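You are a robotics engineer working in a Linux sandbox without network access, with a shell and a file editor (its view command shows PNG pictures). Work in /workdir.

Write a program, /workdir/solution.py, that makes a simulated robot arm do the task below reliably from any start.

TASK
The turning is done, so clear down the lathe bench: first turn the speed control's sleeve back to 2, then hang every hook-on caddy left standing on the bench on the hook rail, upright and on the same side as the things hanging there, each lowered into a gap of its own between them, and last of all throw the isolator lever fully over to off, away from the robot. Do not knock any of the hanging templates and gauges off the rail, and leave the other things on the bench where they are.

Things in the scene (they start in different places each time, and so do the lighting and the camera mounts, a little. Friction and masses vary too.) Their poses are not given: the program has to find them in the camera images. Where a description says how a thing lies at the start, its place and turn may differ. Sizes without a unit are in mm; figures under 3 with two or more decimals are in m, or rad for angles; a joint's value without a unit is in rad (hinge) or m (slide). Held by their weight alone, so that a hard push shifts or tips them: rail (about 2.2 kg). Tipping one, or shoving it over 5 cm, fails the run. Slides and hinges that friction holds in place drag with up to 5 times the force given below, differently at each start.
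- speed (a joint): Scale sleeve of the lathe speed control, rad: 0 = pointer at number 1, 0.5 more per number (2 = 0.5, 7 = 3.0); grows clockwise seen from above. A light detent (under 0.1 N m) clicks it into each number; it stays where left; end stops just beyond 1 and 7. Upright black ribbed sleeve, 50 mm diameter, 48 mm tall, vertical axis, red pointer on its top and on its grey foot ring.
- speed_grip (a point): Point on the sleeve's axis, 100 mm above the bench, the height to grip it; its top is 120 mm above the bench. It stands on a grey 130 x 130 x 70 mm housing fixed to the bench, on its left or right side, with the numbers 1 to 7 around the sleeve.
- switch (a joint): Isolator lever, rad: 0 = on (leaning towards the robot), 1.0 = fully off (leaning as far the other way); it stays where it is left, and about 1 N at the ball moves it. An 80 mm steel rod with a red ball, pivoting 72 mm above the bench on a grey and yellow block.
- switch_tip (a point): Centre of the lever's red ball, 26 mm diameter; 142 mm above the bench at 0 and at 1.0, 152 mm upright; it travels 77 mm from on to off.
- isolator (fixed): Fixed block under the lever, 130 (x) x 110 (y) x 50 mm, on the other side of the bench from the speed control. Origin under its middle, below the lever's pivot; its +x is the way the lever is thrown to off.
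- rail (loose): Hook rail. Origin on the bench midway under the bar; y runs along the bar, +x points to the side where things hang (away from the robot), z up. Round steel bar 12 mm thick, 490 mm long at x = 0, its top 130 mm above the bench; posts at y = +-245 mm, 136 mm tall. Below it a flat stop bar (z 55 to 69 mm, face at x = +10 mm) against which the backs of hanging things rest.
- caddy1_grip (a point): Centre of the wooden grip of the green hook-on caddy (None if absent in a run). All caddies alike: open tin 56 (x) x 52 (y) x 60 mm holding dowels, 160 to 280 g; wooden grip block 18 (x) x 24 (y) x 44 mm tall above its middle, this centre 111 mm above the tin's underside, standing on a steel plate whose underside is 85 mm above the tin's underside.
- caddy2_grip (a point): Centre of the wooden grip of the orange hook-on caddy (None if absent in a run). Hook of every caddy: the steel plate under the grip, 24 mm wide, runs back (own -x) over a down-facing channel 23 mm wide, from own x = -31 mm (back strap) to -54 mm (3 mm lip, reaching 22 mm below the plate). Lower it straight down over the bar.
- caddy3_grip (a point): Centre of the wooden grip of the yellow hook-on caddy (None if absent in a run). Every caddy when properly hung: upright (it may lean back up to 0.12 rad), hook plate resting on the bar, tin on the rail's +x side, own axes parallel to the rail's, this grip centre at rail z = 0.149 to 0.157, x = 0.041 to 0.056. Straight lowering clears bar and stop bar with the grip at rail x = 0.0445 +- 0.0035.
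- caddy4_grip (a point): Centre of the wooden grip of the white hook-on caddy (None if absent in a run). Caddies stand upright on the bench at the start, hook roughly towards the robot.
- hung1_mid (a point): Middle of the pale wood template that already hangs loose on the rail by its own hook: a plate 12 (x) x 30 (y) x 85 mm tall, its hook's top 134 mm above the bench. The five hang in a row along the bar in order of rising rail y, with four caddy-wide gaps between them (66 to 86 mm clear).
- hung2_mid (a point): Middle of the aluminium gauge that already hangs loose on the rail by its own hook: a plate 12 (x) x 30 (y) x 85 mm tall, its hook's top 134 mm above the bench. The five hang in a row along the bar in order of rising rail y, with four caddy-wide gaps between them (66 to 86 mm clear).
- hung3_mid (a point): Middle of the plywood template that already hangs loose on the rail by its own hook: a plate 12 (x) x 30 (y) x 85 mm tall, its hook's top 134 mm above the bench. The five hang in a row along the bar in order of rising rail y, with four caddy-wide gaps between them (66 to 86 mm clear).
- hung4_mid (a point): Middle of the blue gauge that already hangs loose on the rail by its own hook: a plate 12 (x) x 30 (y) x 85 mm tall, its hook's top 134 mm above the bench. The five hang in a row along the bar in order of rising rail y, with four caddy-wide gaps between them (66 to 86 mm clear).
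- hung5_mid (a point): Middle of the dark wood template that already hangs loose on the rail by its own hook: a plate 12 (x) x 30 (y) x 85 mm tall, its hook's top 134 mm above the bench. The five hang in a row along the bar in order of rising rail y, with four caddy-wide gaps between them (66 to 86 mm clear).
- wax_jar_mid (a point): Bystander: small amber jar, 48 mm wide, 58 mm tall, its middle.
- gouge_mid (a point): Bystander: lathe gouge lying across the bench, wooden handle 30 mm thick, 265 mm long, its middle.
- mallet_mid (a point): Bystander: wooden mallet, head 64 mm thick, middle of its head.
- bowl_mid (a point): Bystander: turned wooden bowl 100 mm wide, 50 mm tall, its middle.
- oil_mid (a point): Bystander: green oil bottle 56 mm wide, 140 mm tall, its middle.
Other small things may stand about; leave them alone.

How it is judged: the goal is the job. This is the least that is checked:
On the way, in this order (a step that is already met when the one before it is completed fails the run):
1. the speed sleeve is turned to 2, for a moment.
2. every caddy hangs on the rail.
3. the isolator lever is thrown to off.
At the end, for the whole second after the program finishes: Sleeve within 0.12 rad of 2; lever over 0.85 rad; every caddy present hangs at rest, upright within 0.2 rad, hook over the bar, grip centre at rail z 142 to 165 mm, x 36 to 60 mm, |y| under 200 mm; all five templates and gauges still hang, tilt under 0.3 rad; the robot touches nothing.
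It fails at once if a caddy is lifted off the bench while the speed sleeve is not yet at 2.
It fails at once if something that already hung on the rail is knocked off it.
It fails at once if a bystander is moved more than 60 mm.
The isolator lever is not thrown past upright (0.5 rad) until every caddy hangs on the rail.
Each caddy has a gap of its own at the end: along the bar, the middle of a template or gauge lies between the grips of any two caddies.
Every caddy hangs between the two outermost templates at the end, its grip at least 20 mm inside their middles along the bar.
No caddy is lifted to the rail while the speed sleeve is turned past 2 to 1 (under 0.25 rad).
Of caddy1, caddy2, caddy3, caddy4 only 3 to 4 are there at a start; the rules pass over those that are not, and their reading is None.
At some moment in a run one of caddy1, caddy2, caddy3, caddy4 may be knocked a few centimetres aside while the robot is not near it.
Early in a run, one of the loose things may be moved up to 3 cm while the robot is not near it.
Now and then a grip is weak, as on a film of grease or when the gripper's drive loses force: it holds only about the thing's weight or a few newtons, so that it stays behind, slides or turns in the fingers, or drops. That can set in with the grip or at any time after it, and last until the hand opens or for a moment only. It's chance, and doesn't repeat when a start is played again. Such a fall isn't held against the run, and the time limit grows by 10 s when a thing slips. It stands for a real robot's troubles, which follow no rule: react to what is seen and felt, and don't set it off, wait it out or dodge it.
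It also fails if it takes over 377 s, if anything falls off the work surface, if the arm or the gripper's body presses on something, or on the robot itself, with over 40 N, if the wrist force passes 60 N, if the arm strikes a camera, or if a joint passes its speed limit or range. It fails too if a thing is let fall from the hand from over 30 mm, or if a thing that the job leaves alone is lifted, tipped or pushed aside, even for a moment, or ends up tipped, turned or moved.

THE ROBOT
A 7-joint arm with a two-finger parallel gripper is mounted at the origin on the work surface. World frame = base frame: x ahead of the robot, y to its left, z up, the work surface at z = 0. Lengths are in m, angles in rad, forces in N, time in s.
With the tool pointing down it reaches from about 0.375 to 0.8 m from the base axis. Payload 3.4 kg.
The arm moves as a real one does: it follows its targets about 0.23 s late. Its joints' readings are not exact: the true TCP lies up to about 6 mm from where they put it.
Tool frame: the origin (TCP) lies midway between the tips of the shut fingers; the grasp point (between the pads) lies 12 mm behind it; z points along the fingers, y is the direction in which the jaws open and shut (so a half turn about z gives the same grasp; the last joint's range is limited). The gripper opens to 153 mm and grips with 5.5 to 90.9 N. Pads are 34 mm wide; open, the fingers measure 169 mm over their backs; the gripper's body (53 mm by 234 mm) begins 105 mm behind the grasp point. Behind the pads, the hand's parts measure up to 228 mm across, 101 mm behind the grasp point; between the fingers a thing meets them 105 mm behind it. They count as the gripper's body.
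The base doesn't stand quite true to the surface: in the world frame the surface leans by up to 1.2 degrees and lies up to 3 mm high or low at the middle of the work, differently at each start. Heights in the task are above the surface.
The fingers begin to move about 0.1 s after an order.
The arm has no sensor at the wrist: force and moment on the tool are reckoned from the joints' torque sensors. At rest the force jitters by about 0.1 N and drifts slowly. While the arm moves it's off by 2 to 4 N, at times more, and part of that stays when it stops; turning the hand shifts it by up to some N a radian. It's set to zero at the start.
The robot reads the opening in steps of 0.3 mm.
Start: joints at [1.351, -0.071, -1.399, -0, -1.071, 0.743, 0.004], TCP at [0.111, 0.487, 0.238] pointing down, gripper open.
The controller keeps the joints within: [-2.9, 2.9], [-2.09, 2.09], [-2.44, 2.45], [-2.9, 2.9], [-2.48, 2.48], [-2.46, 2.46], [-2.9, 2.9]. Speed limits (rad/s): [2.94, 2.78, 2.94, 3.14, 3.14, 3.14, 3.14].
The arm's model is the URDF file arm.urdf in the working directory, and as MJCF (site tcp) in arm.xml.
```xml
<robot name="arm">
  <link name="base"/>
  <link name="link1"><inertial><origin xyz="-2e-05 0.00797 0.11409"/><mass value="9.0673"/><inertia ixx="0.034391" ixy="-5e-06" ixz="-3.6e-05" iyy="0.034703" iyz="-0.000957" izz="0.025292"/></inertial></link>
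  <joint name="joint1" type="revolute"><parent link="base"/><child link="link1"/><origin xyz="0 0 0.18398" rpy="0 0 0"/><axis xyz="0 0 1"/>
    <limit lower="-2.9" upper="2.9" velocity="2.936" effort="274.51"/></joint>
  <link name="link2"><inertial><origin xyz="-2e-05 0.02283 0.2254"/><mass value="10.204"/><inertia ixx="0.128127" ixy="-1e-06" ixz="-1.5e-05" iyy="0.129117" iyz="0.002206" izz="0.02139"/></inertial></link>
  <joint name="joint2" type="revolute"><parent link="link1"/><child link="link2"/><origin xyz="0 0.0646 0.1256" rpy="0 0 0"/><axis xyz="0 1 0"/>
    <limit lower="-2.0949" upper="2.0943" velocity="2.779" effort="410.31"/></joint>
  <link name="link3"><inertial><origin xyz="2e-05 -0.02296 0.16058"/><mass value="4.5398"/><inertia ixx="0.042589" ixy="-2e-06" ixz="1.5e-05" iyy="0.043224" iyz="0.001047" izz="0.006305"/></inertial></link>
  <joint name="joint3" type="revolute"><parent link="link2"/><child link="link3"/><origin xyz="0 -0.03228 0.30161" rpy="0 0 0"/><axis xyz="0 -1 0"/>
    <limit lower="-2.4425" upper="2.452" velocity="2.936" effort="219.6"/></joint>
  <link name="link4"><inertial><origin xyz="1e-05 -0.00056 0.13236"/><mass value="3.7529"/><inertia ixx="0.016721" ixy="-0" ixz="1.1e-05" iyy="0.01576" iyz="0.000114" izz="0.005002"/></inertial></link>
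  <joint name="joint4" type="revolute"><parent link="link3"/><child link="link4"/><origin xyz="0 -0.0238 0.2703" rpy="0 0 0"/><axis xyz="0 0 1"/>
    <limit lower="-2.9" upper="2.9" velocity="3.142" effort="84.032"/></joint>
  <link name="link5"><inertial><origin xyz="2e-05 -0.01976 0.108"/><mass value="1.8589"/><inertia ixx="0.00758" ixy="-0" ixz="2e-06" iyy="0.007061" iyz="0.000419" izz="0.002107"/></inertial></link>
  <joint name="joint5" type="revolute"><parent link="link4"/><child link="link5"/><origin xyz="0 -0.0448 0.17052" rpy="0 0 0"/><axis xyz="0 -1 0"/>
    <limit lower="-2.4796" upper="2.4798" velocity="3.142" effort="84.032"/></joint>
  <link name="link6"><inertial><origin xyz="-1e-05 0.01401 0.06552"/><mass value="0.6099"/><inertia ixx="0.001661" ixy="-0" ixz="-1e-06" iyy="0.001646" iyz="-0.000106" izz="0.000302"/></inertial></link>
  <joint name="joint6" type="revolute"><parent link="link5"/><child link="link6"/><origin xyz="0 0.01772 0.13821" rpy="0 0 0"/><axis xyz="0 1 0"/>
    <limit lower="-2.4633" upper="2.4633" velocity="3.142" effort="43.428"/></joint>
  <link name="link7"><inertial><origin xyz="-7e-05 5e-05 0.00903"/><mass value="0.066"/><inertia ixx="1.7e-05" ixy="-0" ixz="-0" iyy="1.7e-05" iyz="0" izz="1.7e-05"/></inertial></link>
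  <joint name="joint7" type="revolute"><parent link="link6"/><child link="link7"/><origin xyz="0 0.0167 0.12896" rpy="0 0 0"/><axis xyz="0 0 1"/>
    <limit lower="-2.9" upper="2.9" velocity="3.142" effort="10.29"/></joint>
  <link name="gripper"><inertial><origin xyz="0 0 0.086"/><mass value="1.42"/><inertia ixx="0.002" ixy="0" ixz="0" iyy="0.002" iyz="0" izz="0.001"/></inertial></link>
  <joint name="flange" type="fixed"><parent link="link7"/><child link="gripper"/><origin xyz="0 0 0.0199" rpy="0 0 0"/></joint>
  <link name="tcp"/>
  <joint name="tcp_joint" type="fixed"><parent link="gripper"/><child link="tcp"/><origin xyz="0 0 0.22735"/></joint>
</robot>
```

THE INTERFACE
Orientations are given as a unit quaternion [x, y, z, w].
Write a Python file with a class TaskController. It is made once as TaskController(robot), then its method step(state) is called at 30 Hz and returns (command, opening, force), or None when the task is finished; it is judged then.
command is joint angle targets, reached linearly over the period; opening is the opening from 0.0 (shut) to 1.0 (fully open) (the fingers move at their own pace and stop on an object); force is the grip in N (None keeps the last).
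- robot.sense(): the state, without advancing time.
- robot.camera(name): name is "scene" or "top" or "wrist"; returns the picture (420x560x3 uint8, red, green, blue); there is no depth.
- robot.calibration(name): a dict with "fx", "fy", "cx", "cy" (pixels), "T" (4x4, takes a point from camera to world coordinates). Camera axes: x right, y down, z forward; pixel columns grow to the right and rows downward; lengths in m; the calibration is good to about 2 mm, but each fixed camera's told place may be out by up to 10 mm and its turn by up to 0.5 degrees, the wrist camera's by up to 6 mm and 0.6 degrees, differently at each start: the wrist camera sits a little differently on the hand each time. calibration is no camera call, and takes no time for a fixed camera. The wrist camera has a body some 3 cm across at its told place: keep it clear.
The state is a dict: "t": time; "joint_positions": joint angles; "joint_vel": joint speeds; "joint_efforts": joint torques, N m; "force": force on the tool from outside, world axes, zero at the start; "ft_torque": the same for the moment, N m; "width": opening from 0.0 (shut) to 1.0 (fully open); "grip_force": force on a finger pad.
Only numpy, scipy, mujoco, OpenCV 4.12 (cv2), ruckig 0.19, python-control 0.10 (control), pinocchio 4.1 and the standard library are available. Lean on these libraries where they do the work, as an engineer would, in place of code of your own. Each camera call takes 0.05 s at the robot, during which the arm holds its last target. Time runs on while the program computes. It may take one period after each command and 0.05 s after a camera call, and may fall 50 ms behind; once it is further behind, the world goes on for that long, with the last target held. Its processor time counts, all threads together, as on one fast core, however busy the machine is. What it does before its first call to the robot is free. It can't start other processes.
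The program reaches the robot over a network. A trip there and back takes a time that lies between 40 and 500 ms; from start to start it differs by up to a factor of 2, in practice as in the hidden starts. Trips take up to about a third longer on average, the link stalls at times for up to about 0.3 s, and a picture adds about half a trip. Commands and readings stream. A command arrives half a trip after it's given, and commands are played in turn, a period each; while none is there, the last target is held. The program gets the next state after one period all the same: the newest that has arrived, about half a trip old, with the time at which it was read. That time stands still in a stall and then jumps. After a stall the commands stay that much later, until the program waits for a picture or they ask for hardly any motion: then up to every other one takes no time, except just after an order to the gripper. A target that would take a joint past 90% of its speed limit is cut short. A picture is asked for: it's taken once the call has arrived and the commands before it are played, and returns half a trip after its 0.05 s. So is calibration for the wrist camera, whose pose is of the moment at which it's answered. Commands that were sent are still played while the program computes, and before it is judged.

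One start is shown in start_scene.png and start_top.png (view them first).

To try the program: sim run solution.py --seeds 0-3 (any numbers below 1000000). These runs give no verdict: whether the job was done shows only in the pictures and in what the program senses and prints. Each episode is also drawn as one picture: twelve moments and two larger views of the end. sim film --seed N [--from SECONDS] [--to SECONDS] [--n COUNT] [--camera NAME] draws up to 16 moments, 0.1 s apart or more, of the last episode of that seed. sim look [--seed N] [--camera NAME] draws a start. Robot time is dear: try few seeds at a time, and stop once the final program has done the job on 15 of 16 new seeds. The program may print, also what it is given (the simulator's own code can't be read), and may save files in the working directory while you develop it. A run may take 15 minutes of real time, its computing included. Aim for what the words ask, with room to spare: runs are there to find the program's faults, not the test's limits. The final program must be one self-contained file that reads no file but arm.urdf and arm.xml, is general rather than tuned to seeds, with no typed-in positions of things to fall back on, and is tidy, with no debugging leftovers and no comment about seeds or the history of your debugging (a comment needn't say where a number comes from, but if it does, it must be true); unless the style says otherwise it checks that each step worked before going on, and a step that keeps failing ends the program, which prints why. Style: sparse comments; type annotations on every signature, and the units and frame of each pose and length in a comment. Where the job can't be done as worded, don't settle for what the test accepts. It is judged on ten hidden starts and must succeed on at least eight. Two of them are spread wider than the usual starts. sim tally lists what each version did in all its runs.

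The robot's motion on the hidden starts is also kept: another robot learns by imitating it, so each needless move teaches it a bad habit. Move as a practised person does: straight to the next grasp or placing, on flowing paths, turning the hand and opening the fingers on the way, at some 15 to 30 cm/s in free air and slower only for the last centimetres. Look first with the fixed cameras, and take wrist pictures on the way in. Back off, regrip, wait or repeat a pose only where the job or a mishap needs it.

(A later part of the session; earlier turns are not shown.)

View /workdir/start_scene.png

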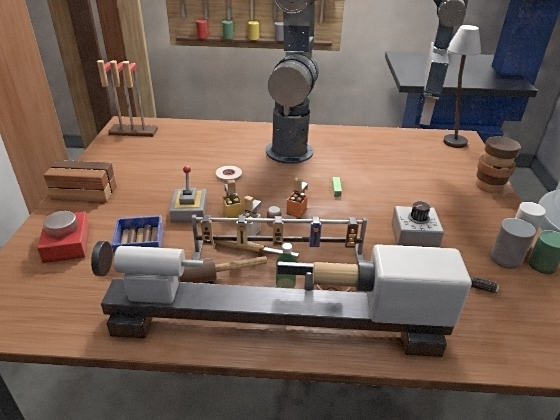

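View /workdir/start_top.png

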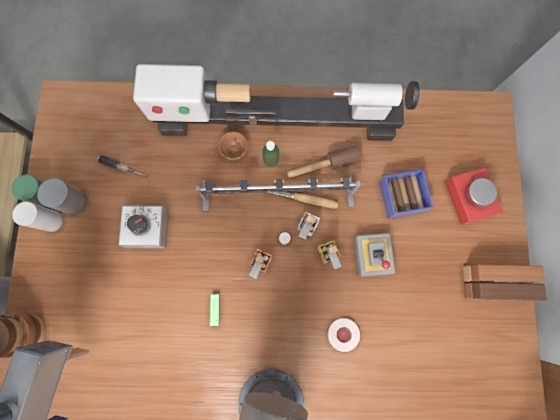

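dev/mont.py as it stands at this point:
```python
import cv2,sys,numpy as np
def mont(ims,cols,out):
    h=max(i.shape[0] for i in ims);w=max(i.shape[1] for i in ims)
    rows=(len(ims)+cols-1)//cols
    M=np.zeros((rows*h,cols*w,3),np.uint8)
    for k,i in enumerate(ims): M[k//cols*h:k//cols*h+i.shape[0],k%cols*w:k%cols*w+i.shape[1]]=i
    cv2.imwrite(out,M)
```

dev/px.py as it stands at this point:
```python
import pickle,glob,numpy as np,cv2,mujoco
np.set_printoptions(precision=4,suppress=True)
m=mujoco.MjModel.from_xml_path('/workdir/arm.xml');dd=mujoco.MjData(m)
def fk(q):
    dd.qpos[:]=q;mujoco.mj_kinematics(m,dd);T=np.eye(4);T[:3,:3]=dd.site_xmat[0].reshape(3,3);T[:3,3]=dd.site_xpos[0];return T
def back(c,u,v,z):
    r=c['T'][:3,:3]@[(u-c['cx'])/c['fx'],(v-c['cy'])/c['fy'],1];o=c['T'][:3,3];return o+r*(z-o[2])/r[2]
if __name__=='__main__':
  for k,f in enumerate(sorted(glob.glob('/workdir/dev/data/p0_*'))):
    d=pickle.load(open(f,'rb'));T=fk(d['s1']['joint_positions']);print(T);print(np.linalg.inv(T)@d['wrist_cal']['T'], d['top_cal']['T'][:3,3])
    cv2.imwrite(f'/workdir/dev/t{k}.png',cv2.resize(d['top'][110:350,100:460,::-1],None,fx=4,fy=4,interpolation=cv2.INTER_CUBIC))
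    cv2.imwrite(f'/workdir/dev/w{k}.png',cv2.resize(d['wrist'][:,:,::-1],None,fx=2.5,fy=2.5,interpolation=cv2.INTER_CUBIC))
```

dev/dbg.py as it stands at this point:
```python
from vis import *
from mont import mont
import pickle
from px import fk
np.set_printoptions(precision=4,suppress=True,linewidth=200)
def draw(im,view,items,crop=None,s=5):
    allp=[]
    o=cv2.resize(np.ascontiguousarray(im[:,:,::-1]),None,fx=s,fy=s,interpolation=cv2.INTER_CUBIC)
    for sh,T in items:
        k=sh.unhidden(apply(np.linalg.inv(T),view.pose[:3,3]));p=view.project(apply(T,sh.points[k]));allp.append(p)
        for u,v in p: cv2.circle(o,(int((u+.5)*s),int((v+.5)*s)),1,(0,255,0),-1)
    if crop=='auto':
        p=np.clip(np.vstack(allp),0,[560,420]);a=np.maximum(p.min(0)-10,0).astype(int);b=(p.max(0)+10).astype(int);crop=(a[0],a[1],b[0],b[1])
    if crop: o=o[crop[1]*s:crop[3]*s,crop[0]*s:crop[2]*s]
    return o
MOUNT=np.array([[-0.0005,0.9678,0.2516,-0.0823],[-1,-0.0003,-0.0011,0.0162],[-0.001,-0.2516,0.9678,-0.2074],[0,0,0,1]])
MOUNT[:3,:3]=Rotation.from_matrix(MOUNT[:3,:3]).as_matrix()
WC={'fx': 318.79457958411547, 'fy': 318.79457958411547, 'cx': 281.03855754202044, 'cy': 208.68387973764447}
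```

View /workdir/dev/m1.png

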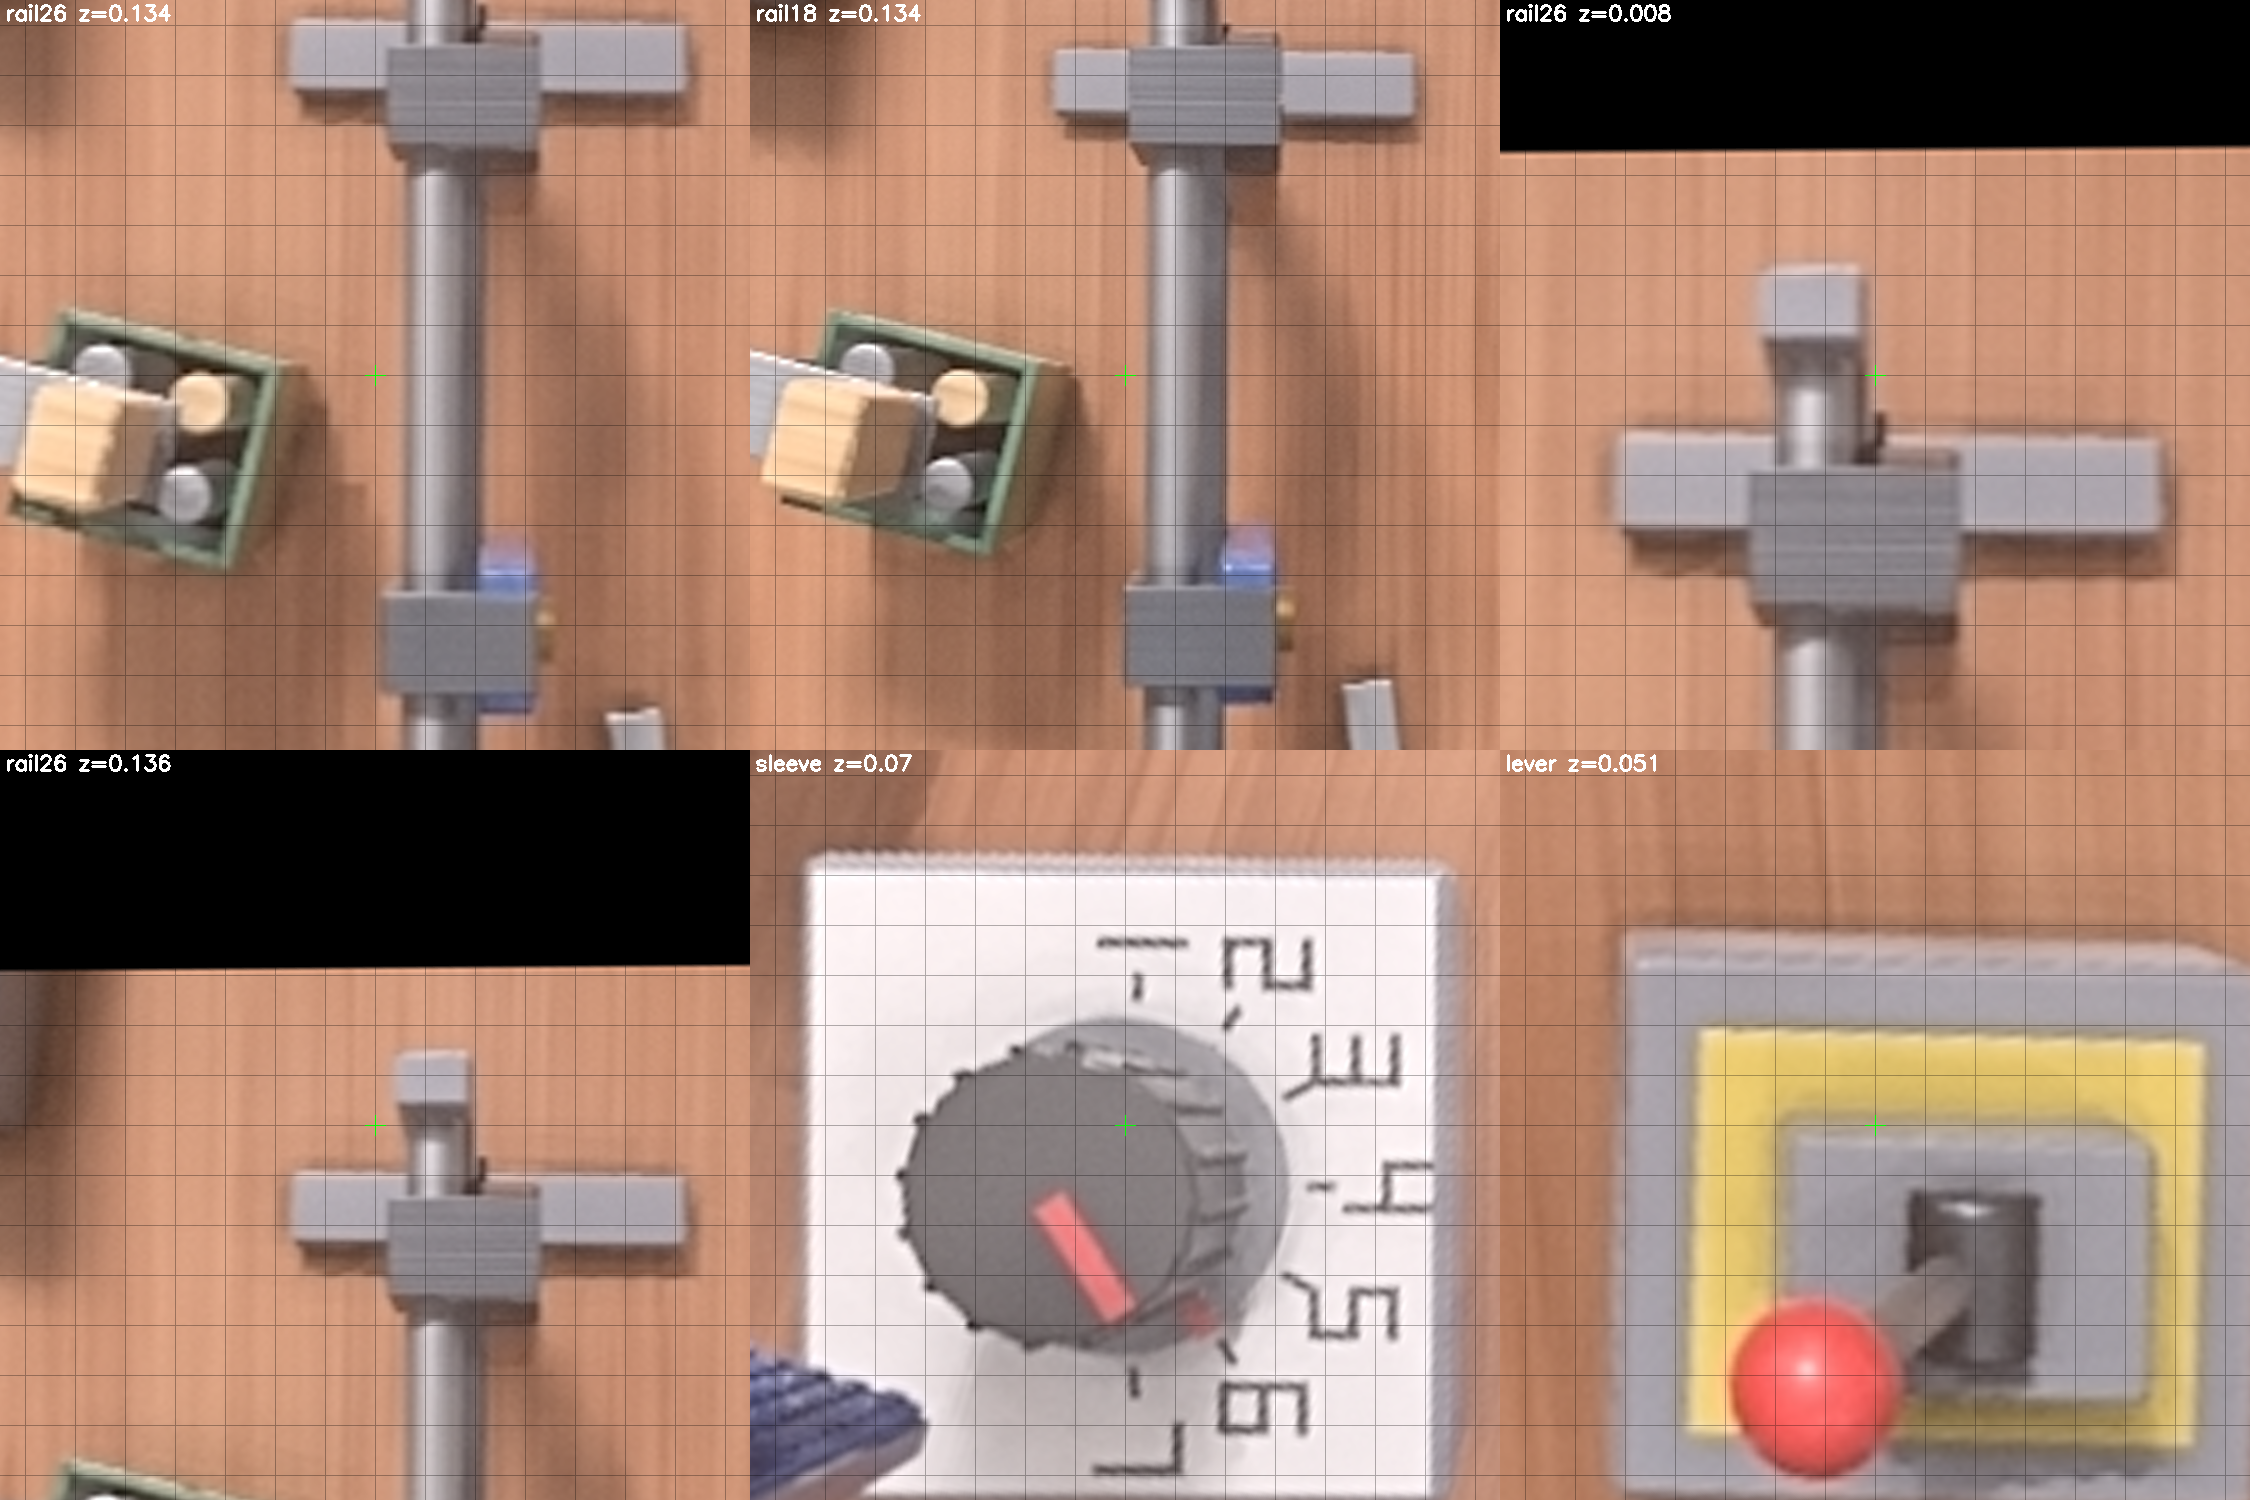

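```bash
cd /workdir/dev; cat > part1.py <<'E'
"""Clear down the lathe bench: speed sleeve to 2, caddies onto the rail, isolator to off.

Poses are 4x4 matrices (own frame to world, m) unless a comment says otherwise. The world frame is
the robot's base frame. A thing's own frame has z up and its origin under its middle, at its underside.
"""
from __future__ import annotations

from collections.abc import Callable, Generator, Sequence
from dataclasses import dataclass
from itertools import product
from pathlib import Path
from typing import Any

import cv2
import mujoco
import numpy as np
import ruckig
from scipy.spatial.transform import Rotation

Array = np.ndarray
Steps = Generator[None, None, Any]  # yields once per control period
MM = 1e-3  # m


class Failure(Exception):
    """A step that cannot be completed."""


def pose_of(position: Sequence[float], yaw: float = 0.0, pitch: float = 0.0) -> Array:
    """Pose from a position (m), a turn about z and then one about its own y (rad)."""
    pose = np.eye(4)
    pose[:3, :3] = Rotation.from_euler("ZY", [yaw, pitch]).as_matrix()
    pose[:3, 3] = position
    return pose


def nudge(twist: Array) -> Array:
    """Relative pose from six numbers: a shift (m) and a rotation vector (rad)."""
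    pose = np.eye(4)
    pose[:3, :3] = cv2.Rodrigues(np.asarray(twist[3:], float))[0]
    pose[:3, 3] = twist[:3]
    return pose


def apply(pose: Array, points: Sequence) -> Array:
    """Points (m) taken from the pose's own frame to its parent frame."""
    return np.asarray(points, float) @ pose[:3, :3].T + pose[:3, 3]


def yaw_of(pose: Array) -> float:
    return float(np.arctan2(pose[1, 0], pose[0, 0]))


def wrap(angle: float) -> float:
    return (angle + np.pi) % (2 * np.pi) - np.pi


def ramp(value: Array, low: float, high: float) -> Array:
    return np.clip((value - low) / (high - low), 0.0, 1.0)


def apart(a: Array, b: Array) -> float:
    """Level distance (m) between two poses."""
    return float(np.linalg.norm(a[:2, 3] - b[:2, 3]))


# ---------------------------------------------------------------- models of the things


class Shape:
    """Edge model: boxes (x0, x1, y0, y1, z0, z1) and lines (two ends), all in mm, own frame."""

    def __init__(self, boxes: Sequence = (), lines: Sequence = (), spacing: float = 3.0) -> None:
        self.boxes = np.array(boxes, float).reshape(-1, 3, 2) * MM  # m, own frame
        ends = [np.array(line, float) * MM for line in lines]
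        for box, axis in product(self.boxes, range(3)):
            for u, v in product(np.unique(box[(axis + 1) % 3]), np.unique(box[(axis + 2) % 3])):
                ends.append(np.roll([[box[axis, 0], u, v], [box[axis, 1], u, v]], axis, axis=1))
        points, tangents = [], []
        for a, b in ends:
            length = np.linalg.norm(b - a)
            count = int(length / (spacing * MM))
            if count > 1:
                points.append(a + np.outer(np.arange(count) + 0.5, b - a) / count)
                tangents.append(np.tile((b - a) / length, (count, 1)))
        self.points, self.tangents = np.vstack(points), np.vstack(tangents)  # m, own frame

    def unhidden(self, eye: Array) -> Array:
        """Which edge points the shape's own boxes leave in sight of eye (m, own frame)."""
        inner = self.boxes + np.array([1e-4, -1e-4])
        inner = inner[(inner[..., 1] > inner[..., 0]).all(1)]
        ray = (eye - self.points + 1e-9)[:, None, :, None]
        hits = (inner - self.points[:, None, :, None]) / ray
        return ~(hits.max(3).min(2) > np.maximum(hits.min(3).max(2), 0)).any(1)


def outline(x: float, y: float, z: float) -> list:
    """Sides of a level rectangle with half sizes x and y at height z (mm, own frame)."""
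    corners = [(x, y, z), (-x, y, z), (-x, -y, z), (x, -y, z)]
    return list(zip(corners, corners[1:] + corners[:1]))


def hook_box(y: float) -> tuple:
    """Top of a template's hook at y (m, rail frame), as a box (mm, rail frame)."""
    return (-9.3, 20.8, y / MM - 10, y / MM + 10, 130, 134)


def rail_shape(hooks: Sequence[float]) -> Shape:
    """The rail with template hooks at the given y (m, rail frame)."""
    boxes = [(-6, 6, -240, 240, 124, 124), (4, 10, -240, 240, 69, 69)]
    for y in (-245, 245):
        boxes += [(-7, 7, y - 5, y + 5, 10, 136), (-47, 63, y - 10, y + 10, 10, 10)]
    return Shape(boxes + [hook_box(y) for y in hooks])


def hand_shape(width: float) -> Shape:
    """Fingers, their slides and the gripper's body (tool frame) at an opening of width (m)."""
    half = width / 2 / MM
    boxes = [(-24, 27, -120, 120, -150, -116)]
    for side in (1, -1):
        boxes += [(-17, 17, *sorted((side * half, side * (half + 7))), -60, 0),
                  (-17, 17, *sorted((side * half, side * (half + 12))), -115, -60),
                  (-19, 19, *sorted((side * half, side * (half + 48))), -120, -105)]
    return Shape(boxes, spacing=20.0)


def pad_lines(width: float) -> Array:
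    """Outline of the two blue pads as the wrist camera sees it (mm, tool frame) at width (m)."""
    lines = []
    for side in (1, -1):
        face, back = side * (width / 2 / MM + 0.2), side * (width / 2 / MM + 2.5)
        lines += [[(-13, face, -3), (13, face, -3)], [(15.8, face, -5), (15.8, face, -47)],
                  [(-15.8, back, -5), (-15.8, back, -52)]]
    return np.array(lines)


CADDY = Shape([(-28, 28, -26, 26, 0, 59.9), (-57, 12, -12, 12, 85, 89), (-9, 9, -12, 12, 89, 133)],
              outline(25, 23, 60), spacing=2.0)
HOUSING = Shape([(-26, 26, -26, 26, 72, 120)], outline(63, 63, 70.5))
HOUSING.points, HOUSING.tangents = HOUSING.points[:168], HOUSING.tangents[:168]
ISOLATOR = Shape([], outline(50, 40, 51) + outline(64, 54, 50))

# A cue: a colour layer, a height and the rectangles (x0, x1, y0, y1) that show it (mm, own frame).
Cue = tuple[str, float, list]


def ring(x: float, y: float, band: float) -> list:
    """Rectangles (mm) that form a band just inside the half sizes x and y."""
    return [(-x, x, y - band, y), (-x, x, -y, band - y), (x - band, x, -y, y), (-x, band - x, -y, y)]


CADDY_CUES = [("steel", 89, [(-55, -24, -10, 10)]), ("wood", 133, [(-7, 7, -10, 10)]),
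              ("hued", 89, [(-66, -42, 16, 22), (-66, -42, -22, -16), (-68, -62, -16, 16)]),
              ("dark", 60, [(-24, 24, -22, -12), (-24, 24, 12, 22), (12, 24, -22, 22)])]
HOUSING_CUES = [("white", 70, ring(60, 60, 14)), ("dark", 120, [(-16, 16, -16, 16)]),
                ("grey", 120, [(-16, 16, -16, 16)]), ("dull", 70, ring(78, 78, 10))]
ISOLATOR_CUES = [("yellow", 51, ring(48, 38, 9)), ("grey", 50, ring(63, 53, 10)),
                 ("grey", 65, [(-25, 25, -18, 18)])]
RAIL_CUES = [("grey", 124, [(-5, 5, -245, 245)]), ("hued", 124, [(-42, -30, -215, 215)]),
             ("hued", 124, [(26, 38, -215, 215)]),
             ("grey", 10, [(-45, 60, 238, 252)]), ("grey", 10, [(-45, 60, -252, -238)])]


def hook_cues(hooks: Sequence[float]) -> list[Cue]:
    """Cues for the bar with hooks at the given y (m, rail frame)."""
    ys = np.asarray(hooks) / MM
    return [("grey", 124, [(-5, 5, -245, 245)]), ("hued", 124, [(-20, -12, -245, 245)]),
            ("grey", 134, [(9, 20, y - 9, y + 9) for y in ys]),
            ("hued", 134, [(13, 22, a + 28, b - 28) for a, b in zip(ys, ys[1:])])]


# ---------------------------------------------------------------- vision


class View:
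    """One picture and the pose of the camera that took it."""

    def __init__(self, image: Array, calibration: dict, pose: Array) -> None:
        self.pose = pose
        self.focal = np.array([calibration["fx"], calibration["fy"]])  # pixels
        self.centre = np.array([calibration["cx"], calibration["cy"]])  # pixels
        self.free = np.ones(image.shape[:2], np.float32)
        red, green, blue = cv2.split(image.astype(np.float32) + 8)
        top = np.maximum(np.maximum(red, green), blue)
        chroma = 1 - np.minimum(np.minimum(red, green), blue) / top
        bench = np.s_[80:320:4, 80:480:4]
        level = float(np.median(green[bench]))
        nearby = cv2.medianBlur(cv2.resize(image[..., 1], None, fx=0.25, fy=0.25), 21)
        bright = green / (cv2.resize(nearby, green.shape[::-1]).astype(np.float32) + 8)
        hued = ramp(chroma / float(np.median(chroma[bench])), 0.25, 0.65)
        white = (1 - hued) * ramp(green / level, 0.9, 1.3)
        self.layers = {
            "hued": hued, "grey": 1 - hued, "white": white, "dull": 1 - white,
            "steel": (1 - hued) * ramp(bright, 0.5, 0.9),
            "wood": ramp(chroma, 0.1, 0.2) * ramp(bright, 1.05, 1.35),
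            "dark": 1 - ramp(bright, 0.6, 1.0),
            "yellow": ramp((2 * green - red - blue) / top, 0.1, 0.25) * ramp(red / green, 0.85, 1.0),
            "red": ramp((red - 2 * green + blue) / top, 0.2, 0.35) * ramp(red / blue, 1.1, 1.3),
            "blue": 1 - ramp(red - blue, 0, 45)}
        self.colour = cv2.GaussianBlur(cv2.merge([(red + green + blue) / 3, red - blue, red - green]),
                                       (0, 0), 0.7) / level

    def project(self, points: Array) -> Array:
        """Pixels of points (m, world)."""
        local = (points - self.pose[:3, 3]) @ self.pose[:3, :3]
        return local[..., :2] / np.maximum(local[..., 2:], 0.01) * self.focal + self.centre

    def hide(self, shape: Shape, pose: Array) -> None:
        """Ignore the pixels that a shape at pose covers."""
        for box in shape.boxes:
            corners = self.project(apply(pose, list(product(*box))))
            hull = cv2.convexHull(corners.round().astype(np.int32))
            cv2.fillConvexPoly(self.free, hull, 0)
            cv2.polylines(self.free, [hull], True, 0, 3)

    def plan(self, layer: Array, frame: Array, xs: Array, ys: Array, z: float) -> Array:
        """A layer resampled on the grid xs by ys at height z (m, in frame); zero outside the picture."""
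        grid = np.stack([*np.meshgrid(xs, ys, indexing="ij"), np.full((len(xs), len(ys)), z)], -1)
        return cv2.remap(layer, self.project(apply(frame, grid)).astype(np.float32), None, cv2.INTER_LINEAR)

    def search(self, cues: Sequence[Cue], frame: Array, reach: Sequence[float], yaws: Array, cell: float,
               count: int = 1, pull: float = 0.0) -> list[tuple[Array, float]]:
        """Best poses and scores (0 to 1) for the cues within reach (m, x and y) of frame.

        yaws (rad) are relative to frame, cell (m) is the grid step, and pull is the share of its
        score that a pose loses at the edge of the reach.
        """
        corners = [np.array([[(a, c), (b, c), (b, d), (a, d)] for a, b, c, d in rects]) * MM / cell
                   for _, _, rects in cues]
        turns = [pose_of((0, 0, 0), yaw)[:2, :2] for yaw in yaws]
        margins = [np.max([abs(c @ turn.T).max((0, 1)) for turn in turns], 0).astype(int) + 1 for c in corners]
        half = (np.array(reach) / cell).astype(int)
        scores = np.ones((len(yaws), *(2 * half + 1)), np.float32)
        for (name, z, _), quads, margin in zip(cues, corners, margins):
            xs, ys = (np.arange(-n, n + 1) * cell for n in half + margin)
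            free = self.plan(self.free, frame, xs, ys, z * MM)
            shown = self.plan(self.layers[name], frame, xs, ys, z * MM) * free
            for score, turn in zip(scores, turns):
                mask = np.zeros(2 * margin + 1, np.uint8)
                for quad in quads:
                    cv2.fillConvexPoly(mask, (((quad @ turn.T + margin)[:, ::-1]) * 16).astype(np.int32), 1, shift=4)
                kernel = mask.astype(np.float32) / float(mask.sum())
                seen = 1.0 if free.min() > 0.5 else cv2.matchTemplate(free, kernel, cv2.TM_CCORR)
                score *= np.maximum(cv2.matchTemplate(shown, kernel, cv2.TM_CCORR), 0) / (0.8 * seen + 0.2) + 0.01
        x, y = np.meshgrid(*(np.arange(-n, n + 1) * cell for n in half), indexing="ij")
        best = scores.max(0) ** (1 / len(cues)) * (1 - pull * ((x / reach[0]) ** 2 + (y / reach[1]) ** 2))
        found = []
        for _ in range(count):
            at = np.unravel_index(best.argmax(), best.shape)
            found.append((frame @ pose_of((x[at], y[at], 0), yaws[scores[:, at[0], at[1]].argmax()]), float(best[at])))
            best[np.hypot(x - x[at], y - y[at]) < 0.05] = 0
        return found

    def fit(self, shape: Shape, pose: Array, spread: Sequence[float], radii: Sequence[int] = (4, 3, 2, 2),
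            colour: Array | None = None) -> tuple[Array, float]:
        """Move pose until the shape's edges lie on the picture's; also the share of edges that do.

        spread is the uncertainty of pose (m and rad, own axes); radii are search distances (pixels).
        """
        colour = self.colour if colour is None else colour
        pixels = self.project(apply(pose, shape.points)).astype(np.float32)
        seen = cv2.remap(self.free, pixels[None], None, cv2.INTER_LINEAR)[0] > 0.99
        seen &= shape.unhidden(apply(np.linalg.inv(pose), self.pose[:3, 3]))
        if seen.sum() < 12:
            return pose, 0.0
        points, tangents, rows = shape.points[seen], shape.tangents[seen], np.arange(seen.sum())
        spread, twist = np.maximum(spread, 1e-9), np.zeros(6)
        for radius in radii:
            now = pose @ nudge(twist)
            pixels = self.project(apply(now, points))
            along = self.project(apply(now, points + MM * tangents)) - pixels
            length = np.linalg.norm(along, axis=1) + 1e-9
            normal = along[:, ::-1] * [1, -1] / length[:, None]
            offsets = np.arange(-radius - 1, radius + 1.1, 0.5)
            across = (pixels[:, None] + offsets[:, None] * normal[:, None]).astype(np.float32)
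            strip = np.atleast_3d(cv2.remap(colour, across, None, cv2.INTER_CUBIC, borderMode=cv2.BORDER_REPLICATE))
            edge = np.linalg.norm(strip[:, 2:] - strip[:, :-2], axis=2)
            peaks = (edge[:, 1:-1] >= edge[:, :-2]) & (edge[:, 1:-1] >= edge[:, 2:])
            best = (peaks * np.sqrt(edge[:, 1:-1]) * np.exp(-(offsets[2:-2] / radius) ** 2)).argmax(1)
            before, top, after = (edge[rows, best + k] for k in range(3))
            miss = offsets[best + 2] + 0.25 * np.clip((after - before) / (2 * top - before - after + 1e-6), -1, 1)
            strength = peaks[rows, best] * ramp(top, 0.03, 0.12)
            share = np.minimum(length / length.max(), 1) ** 2
            jacobian = np.stack([((self.project(apply(pose @ nudge(twist + 1e-5 * axis), points)) - pixels)
                                  * normal).sum(1) / 1e-5 for axis in np.eye(6)], 1) * spread
            step = np.zeros(6)
            for _ in range(3):
                weight = share * strength / (1 + ((miss - jacobian @ step) / (0.3 * radius)) ** 2)
                step = np.linalg.solve(jacobian.T * weight @ jacobian + np.eye(6),
                                       jacobian.T * weight @ miss - twist / spread)
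            twist = twist + step * spread
        return pose @ nudge(twist), float(np.average(strength * (abs(miss - jacobian @ step) < 1), weights=share))
E
cat > dbg.py <<'E'
import sys,importlib,os
sys.path.insert(0,'/workdir')
exec(f"from {os.environ.get('MOD','solution')} import *")
from mont import mont
import pickle,time,glob
from px import fk
np.set_printoptions(precision=4,suppress=True,linewidth=200)
def draw(im,view,items,crop=None,s=5):
    allp=[]
    o=cv2.resize(np.ascontiguousarray(im[:,:,::-1]),None,fx=s,fy=s,interpolation=cv2.INTER_CUBIC)
    for sh,T in items:
        k=sh.unhidden(apply(np.linalg.inv(T),view.pose[:3,3]));p=view.project(apply(T,sh.points[k]));allp.append(p)
        for u,v in p: cv2.circle(o,(int((u+.5)*s),int((v+.5)*s)),1 if s>3 else 0,(0,255,0),-1)
    if crop=='auto':
        p=np.clip(np.vstack(allp),0,[560,420]);a=np.maximum(p.min(0)-10,0).astype(int);b=(p.max(0)+10).astype(int);crop=(a[0],a[1],b[0],b[1])
    if crop: o=o[int(crop[1]*s):int(crop[3]*s),int(crop[0]*s):int(crop[2]*s)]
    return o
def xyz(T): return np.r_[T[:3,3]*1e3,Rotation.from_matrix(T[:3,:3]).as_euler('ZYX')].round(3)
MOUNT=np.array([[-0.0005,0.9678,0.2516,-0.0823],[-1,-0.0003,-0.0011,0.0162],[-0.001,-0.2516,0.9678,-0.2074],[0,0,0,1]])
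MOUNT[:3,:3]=Rotation.from_matrix(MOUNT[:3,:3]).as_matrix()
WC={'fx': 318.79457958411547, 'fy': 318.79457958411547, 'cx': 281.03855754202044, 'cy': 208.68387973764447}
TT=np.array([[0,-.978,.208,.345],[-1,0,0,0],[0,-.208,-.978,1.24],[0,0,0,1]])
TC={'fx': 372.8709591532554, 'fy': 372.8709591532554, 'cx': 283.2158791824666, 'cy': 211.16137678810966,'T':TT}
E
cd ..; for s in $(seq 24 79); do f=$(sim look --seed $s --camera top | awk '{print $2}'); mv $f dev/looks/top_$s.png; done; cd dev
cat > a4.py <<'E'
from dbg import *
out=[]
for s in range(80):
    im=cv2.imread(f'looks/top_{s}.png')[:,:,::-1].copy();t=time.process_time();v=View(im,TC,TT);F=pose_of((.5,0,0));R=(.3,.6)
    h=v.search(HOUSING_CUES,F,R,np.arange(-.75,.8,.15),.005,2);t1=time.process_time()
    i=v.search(ISOLATOR_CUES,F,R,np.arange(-.9,1,.15),.005,2);t2=time.process_time()
    r=v.search(RAIL_CUES,F,(.3,.3),np.arange(-.6,.61,.03),.005,2);t3=time.process_time()
    c=v.search(CADDY_CUES,F,R,np.arange(-1.4,1.5,.2),.003,6);t4=time.process_time()
    print(s,*[np.round([x[1] for x in q],2) for q in (h,i,r,c)],np.diff([t,t1,t2,t3,t4]).round(2),xyz(r[0][0])[[0,1,3]])
    out.append(draw(im,v,[(HOUSING,h[0][0]),(ISOLATOR,i[0][0]),(rail_shape([]),r[0][0])]+[(CADDY,p) for p,q in c if q>.45],(100,130,460,340),1.8))
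mont(out[:12],3,'m1.png')
E
MOD=part1 python a4.py
```

```text
0 [0.91 0.6 ] [0.63 0.39] [0.92 0.7 ] [0.76 0.69 0.68 0.65 0.63 0.61] [0.1  0.02 0.07 0.06] [635. -25.   0.]
1 [0.79 0.66] [0.66 0.36] [0.87 0.65] [0.75 0.73 0.68 0.66 0.64 0.62] [0.03 0.02 0.08 0.07] [635.    50.     0.06]
2 [0.89 0.71] [0.38 0.22] [0.9  0.59] [0.75 0.74 0.73 0.58 0.55 0.54] [0.03 0.02 0.08 0.07] [585.    70.     0.09]
3 [0.85 0.7 ] [0.21 0.2 ] [0.91 0.6 ] [0.79 0.72 0.68 0.55 0.54 0.52] [0.03 0.02 0.08 0.07] [645.   125.     0.03]
4 [0.9  0.72] [0.47 0.25] [0.92 0.69] [0.79 0.75 0.68 0.64 0.64 0.59] [0.03 0.02 0.08 0.07] [645. 105.   0.]
5 [0.92 0.62] [0.65 0.35] [0.91 0.64] [0.84 0.81 0.76 0.69 0.62 0.57] [0.04 0.02 0.08 0.07] [675.    10.     0.06]
6 [0.85 0.66] [0.42 0.26] [0.85 0.6 ] [0.8  0.74 0.74 0.68 0.57 0.55] [0.03 0.02 0.08 0.07] [640.    35.     0.03]
7 [0.86 0.7 ] [0.47 0.27] [0.93 0.62] [0.79 0.67 0.62 0.61 0.59 0.58] [0.04 0.02 0.08 0.07] [660.    -5.    -0.21]
8 [0.91 0.68] [0.61 0.31] [0.94 0.65] [0.77 0.74 0.71 0.66 0.6  0.58] [0.04 0.02 0.08 0.07] [600.  10.   0.]
9 [0.85 0.53] [0.36 0.21] [0.87 0.67] [0.76 0.74 0.71 0.65 0.58 0.58] [0.03 0.02 0.08 0.07] [615.   -30.     0.03]
10 [0.88 0.65] [0.63 0.34] [0.87 0.63] [0.79 0.77 0.72 0.64 0.56 0.56] [0.03 0.02 0.08 0.08] [660.    75.    -0.06]
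11 [0.91 0.69] [0.53 0.29] [0.87 0.63] [0.76 0.74 0.61 0.56 0.54 0.53] [0.04 0.02 0.09 0.08] [570.   -55.    -0.15]
12 [0.71 0.67] [0.53 0.3 ] [0.92 0.59] [0.72 0.68 0.67 0.64 0.58 0.55] [0.04 0.03 0.09 0.08] [610.    25.     0.15]
13 [0.81 0.61] [0.44 0.24] [0.91 0.71] [0.7  0.69 0.68 0.67 0.59 0.54] [0.04 0.03 0.09 0.08] [615. -15.   0.]
14 [0.8 0.7] [0.49 0.26] [0.91 0.7 ] [0.8  0.78 0.77 0.68 0.64 0.59] [0.04 0.02 0.09 0.08] [645.    50.     0.09]
15 [0.86 0.59] [0.54 0.3 ] [0.84 0.62] [0.69 0.65 0.6  0.6  0.6  0.58] [0.04 0.03 0.09 0.08] [650.   -50.    -0.09]
16 [0.92 0.56] [0.51 0.29] [0.86 0.63] [0.73 0.66 0.61 0.59 0.59 0.58] [0.04 0.02 0.09 0.08] [625.   -45.    -0.03]
17 [0.82 0.7 ] [0.43 0.24] [0.91 0.72] [0.74 0.7  0.7  0.61 0.56 0.52] [0.04 0.02 0.08 0.08] [490.  85.   0.]
18 [0.88 0.62] [0.63 0.34] [0.92 0.63] [0.72 0.7  0.68 0.63 0.6  0.58] [0.04 0.02 0.08 0.08] [635.   -65.    -0.12]
19 [0.85 0.7 ] [0.52 0.27] [0.78 0.61] [0.79 0.68 0.63 0.6  0.6  0.55] [0.04 0.03 0.08 0.08] [625.   -25.    -0.06]
20 [0.76 0.65] [0.57 0.33] [0.96 0.69] [0.78 0.74 0.69 0.67 0.62 0.61] [0.04 0.03 0.09 0.08] [670.  10.   0.]
21 [0.91 0.66] [0.34 0.21] [0.89 0.66] [0.82 0.76 0.72 0.7  0.55 0.5 ] [0.04 0.03 0.09 0.08] [550.   -45.     0.09]
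22 [0.82 0.7 ] [0.38 0.23] [0.94 0.66] [0.78 0.73 0.72 0.69 0.62 0.62] [0.04 0.02 0.09 0.08] [650.    15.    -0.03]
23 [0.86 0.68] [0.48 0.28] [0.91 0.74] [0.78 0.73 0.65 0.65 0.62 0.57] [0.03 0.02 0.09 0.08] [600.   100.    -0.12]
24 [0.81 0.54] [0.39 0.21] [0.83 0.63] [0.79 0.74 0.73 0.59 0.59 0.58] [0.04 0.03 0.09 0.07] [530.   110.     0.03]
25 [0.74 0.63] [0.24 0.21] [0.87 0.64] [0.77 0.71 0.7  0.58 0.52 0.48] [0.04 0.03 0.08 0.07] [675.  55.   0.]
26 [0.87 0.67] [0.2  0.19] [0.86 0.69] [0.68 0.67 0.62 0.54 0.51 0.5 ] [0.04 0.02 0.08 0.08] [660.   120.     0.03]
27 [0.89 0.58] [0.31 0.21] [0.92 0.65] [0.78 0.71 0.58 0.58 0.56 0.55] [0.04 0.02 0.09 0.08] [660.    -5.     0.03]
28 [0.88 0.58] [0.48 0.28] [0.93 0.66] [0.76 0.74 0.7  0.61 0.57 0.56] [0.04 0.03 0.09 0.08] [630.  60.   0.]
29 [0.89 0.66] [0.41 0.24] [0.89 0.66] [0.8  0.76 0.72 0.61 0.61 0.57] [0.04 0.03 0.09 0.08] [670.    45.     0.09]
30 [0.85 0.68] [0.42 0.26] [0.87 0.68] [0.76 0.74 0.7  0.68 0.68 0.64] [0.04 0.03 0.09 0.08] [625.    60.     0.09]
31 [0.87 0.67] [0.64 0.34] [0.89 0.71] [0.73 0.71 0.68 0.68 0.65 0.61] [0.04 0.02 0.08 0.08] [550.   165.     0.12]
32 [0.9  0.75] [0.52 0.28] [0.88 0.67] [0.76 0.74 0.72 0.64 0.62 0.54] [0.04 0.03 0.09 0.08] [685.     5.     0.06]
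33 [0.9 0.6] [0.68 0.37] [0.89 0.65] [0.78 0.73 0.66 0.65 0.64 0.63] [0.04 0.03 0.09 0.08] [650.   -40.    -0.03]
34 [0.77 0.64] [0.43 0.23] [0.81 0.68] [0.75 0.69 0.64 0.6  0.59 0.54] [0.04 0.03 0.09 0.08] [560.   -10.     0.09]
35 [0.86 0.69] [0.41 0.23] [0.83 0.7 ] [0.68 0.66 0.65 0.64 0.53 0.51] [0.04 0.03 0.09 0.08] [650.   -15.    -0.06]
36 [0.73 0.62] [0.28 0.21] [0.89 0.64] [0.77 0.76 0.73 0.64 0.59 0.54] [0.04 0.03 0.09 0.08] [575.   100.    -0.03]
37 [0.92 0.69] [0.46 0.33] [0.86 0.68] [0.84 0.7  0.69 0.6  0.59 0.59] [0.04 0.02 0.09 0.08] [620.   -60.     0.06]
38 [0.89 0.66] [0.42 0.28] [0.89 0.69] [0.75 0.69 0.68 0.66 0.65 0.53] [0.03 0.03 0.09 0.08] [640.    90.    -0.06]
39 [0.9  0.72] [0.24 0.2 ] [0.9  0.66] [0.76 0.74 0.72 0.62 0.6  0.58] [0.04 0.02 0.09 0.08] [655.  15.   0.]
40 [0.81 0.67] [0.34 0.2 ] [0.87 0.7 ] [0.82 0.79 0.71 0.62 0.6  0.58] [0.04 0.02 0.08 0.09] [610. -20.   0.]
41 [0.9  0.64] [0.31 0.21] [0.9  0.68] [0.78 0.75 0.66 0.58 0.55 0.55] [0.04 0.03 0.09 0.08] [650.  25.   0.]
42 [0.65 0.63] [0.23 0.21] [0.9  0.63] [0.79 0.69 0.64 0.63 0.62 0.6 ] [0.04 0.03 0.09 0.08] [645.   100.     0.21]
43 [0.84 0.7 ] [0.7  0.37] [0.89 0.67] [0.81 0.77 0.71 0.56 0.54 0.53] [0.04 0.03 0.09 0.08] [560.   -70.     0.09]
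44 [0.87 0.71] [0.57 0.31] [0.92 0.61] [0.79 0.69 0.64 0.56 0.54 0.51] [0.04 0.03 0.09 0.08] [610.    40.     0.09]
45 [0.79 0.68] [0.48 0.27] [0.87 0.65] [0.78 0.68 0.67 0.62 0.61 0.56] [0.04 0.03 0.09 0.08] [660.    35.    -0.03]
46 [0.88 0.68] [0.44 0.25] [0.92 0.6 ] [0.77 0.73 0.72 0.67 0.6  0.54] [0.04 0.03 0.09 0.08] [650.    50.    -0.06]
47 [0.88 0.69] [0.44 0.26] [0.91 0.65] [0.82 0.79 0.69 0.61 0.58 0.57] [0.04 0.03 0.09 0.07] [650. -30.   0.]
48 [0.92 0.65] [0.46 0.26] [0.9  0.71] [0.76 0.72 0.7  0.69 0.56 0.51] [0.04 0.02 0.08 0.07] [675.   -10.    -0.06]
49 [0.88 0.66] [0.4  0.22] [0.85 0.67] [0.79 0.7  0.65 0.55 0.55 0.55] [0.04 0.03 0.08 0.08] [590.    60.    -0.06]
50 [0.9  0.68] [0.36 0.21] [0.91 0.6 ] [0.79 0.78 0.73 0.69 0.64 0.58] [0.04 0.02 0.08 0.08] [655.   -30.    -0.03]
51 [0.89 0.67] [0.64 0.35] [0.91 0.67] [0.77 0.73 0.68 0.67 0.64 0.64] [0.03 0.03 0.09 0.08] [600.   125.    -0.09]
52 [0.87 0.7 ] [0.41 0.22] [0.93 0.7 ] [0.78 0.69 0.68 0.57 0.56 0.55] [0.04 0.03 0.09 0.08] [650.  20.   0.]
53 [0.87 0.7 ] [0.43 0.24] [0.86 0.7 ] [0.72 0.71 0.68 0.55 0.53 0.49] [0.04 0.03 0.09 0.08] [540.   -50.     0.03]
54 [0.79 0.65] [0.53 0.31] [0.88 0.73] [0.74 0.68 0.65 0.56 0.54 0.53] [0.04 0.03 0.09 0.09] [610.   -40.    -0.06]
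55 [0.9  0.58] [0.5  0.27] [0.88 0.62] [0.77 0.7  0.65 0.62 0.59 0.55] [0.04 0.03 0.09 0.08] [590.    65.    -0.06]
56 [0.87 0.66] [0.43 0.23] [0.85 0.7 ] [0.77 0.73 0.71 0.71 0.65 0.55] [0.04 0.02 0.08 0.08] [655.  85.   0.]
57 [0.84 0.7 ] [0.68 0.37] [0.92 0.66] [0.79 0.75 0.69 0.59 0.55 0.55] [0.04 0.02 0.09 0.07] [635.   -45.    -0.06]
58 [0.76 0.66] [0.21 0.21] [0.83 0.62] [0.77 0.75 0.71 0.67 0.55 0.54] [0.04 0.02 0.09 0.08] [600.    50.    -0.21]
59 [0.81 0.67] [0.65 0.35] [0.89 0.61] [0.78 0.73 0.64 0.63 0.62 0.6 ] [0.04 0.02 0.09 0.08] [645.    45.     0.09]
60 [0.79 0.67] [0.4  0.25] [0.87 0.64] [0.72 0.69 0.68 0.62 0.59 0.54] [0.04 0.03 0.09 0.09] [690.    65.     0.06]
61 [0.92 0.56] [0.45 0.25] [0.88 0.62] [0.79 0.77 0.71 0.67 0.58 0.56] [0.04 0.03 0.09 0.09] [625.    50.     0.09]
62 [0.89 0.68] [0.49 0.29] [0.89 0.68] [0.7  0.66 0.63 0.61 0.6  0.57] [0.04 0.03 0.1  0.09] [620.  75.   0.]
63 [0.69 0.64] [0.53 0.28] [0.87 0.66] [0.72 0.7  0.69 0.63 0.59 0.53] [0.04 0.03 0.09 0.08] [575.   135.     0.09]
64 [0.9  0.64] [0.43 0.25] [0.83 0.65] [0.77 0.75 0.74 0.73 0.64 0.61] [0.04 0.03 0.09 0.09] [660.   -45.    -0.06]
65 [0.87 0.67] [0.56 0.33] [0.91 0.73] [0.79 0.75 0.67 0.58 0.56 0.54] [0.04 0.03 0.09 0.08] [610.    75.     0.09]
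66 [0.84 0.71] [0.61 0.32] [0.9  0.68] [0.78 0.77 0.75 0.67 0.59 0.59] [0.04 0.03 0.09 0.08] [485.   -10.    -0.06]
67 [0.9  0.71] [0.43 0.25] [0.92 0.66] [0.78 0.75 0.75 0.68 0.59 0.58] [0.04 0.02 0.09 0.08] [655.  35.   0.]
68 [0.91 0.7 ] [0.29 0.22] [0.85 0.66] [0.77 0.66 0.59 0.49 0.47 0.47] [0.04 0.03 0.09 0.09] [625.    85.    -0.18]
69 [0.74 0.64] [0.31 0.21] [0.88 0.7 ] [0.72 0.71 0.65 0.62 0.61 0.56] [0.04 0.03 0.09 0.08] [665.  10.   0.]
70 [0.84 0.56] [0.24 0.21] [0.89 0.65] [0.76 0.72 0.65 0.56 0.55 0.53] [0.04 0.03 0.09 0.09] [585.    -5.     0.06]
71 [0.69 0.67] [0.46 0.24] [0.83 0.62] [0.71 0.69 0.63 0.61 0.59 0.55] [0.04 0.03 0.09 0.09] [675.   -15.    -0.03]
72 [0.82 0.61] [0.19 0.19] [0.83 0.62] [0.76 0.67 0.62 0.61 0.6  0.58] [0.04 0.03 0.09 0.09] [630.     0.    -0.09]
73 [0.89 0.62] [0.34 0.21] [0.94 0.72] [0.78 0.69 0.65 0.64 0.61 0.52] [0.04 0.03 0.09 0.09] [640. -55.   0.]
74 [0.83 0.67] [0.64 0.34] [0.93 0.66] [0.77 0.74 0.7  0.69 0.61 0.6 ] [0.04 0.03 0.1  0.09] [630. -30.   0.]
75 [0.91 0.71] [0.59 0.31] [0.86 0.64] [0.77 0.76 0.74 0.65 0.59 0.57] [0.04 0.03 0.09 0.09] [600.   -40.    -0.03]
76 [0.72 0.65] [0.65 0.38] [0.84 0.74] [0.8  0.73 0.71 0.7  0.69 0.64] [0.04 0.03 0.09 0.08] [620.   160.     0.06]
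77 [0.9  0.74] [0.34 0.21] [0.88 0.66] [0.77 0.77 0.76 0.63 0.63 0.55] [0.04 0.03 0.09 0.08] [580.   -40.    -0.06]
78 [0.9  0.71] [0.36 0.22] [0.9  0.65] [0.75 0.7  0.67 0.67 0.64 0.55] [0.04 0.03 0.09 0.08] [660. -15.   0.]
79 [0.87 0.54] [0.22 0.21] [0.92 0.69] [0.77 0.67 0.66 0.65 0.6  0.55] [0.04 0.03 0.09 0.08] [640.  20.   0.]
```

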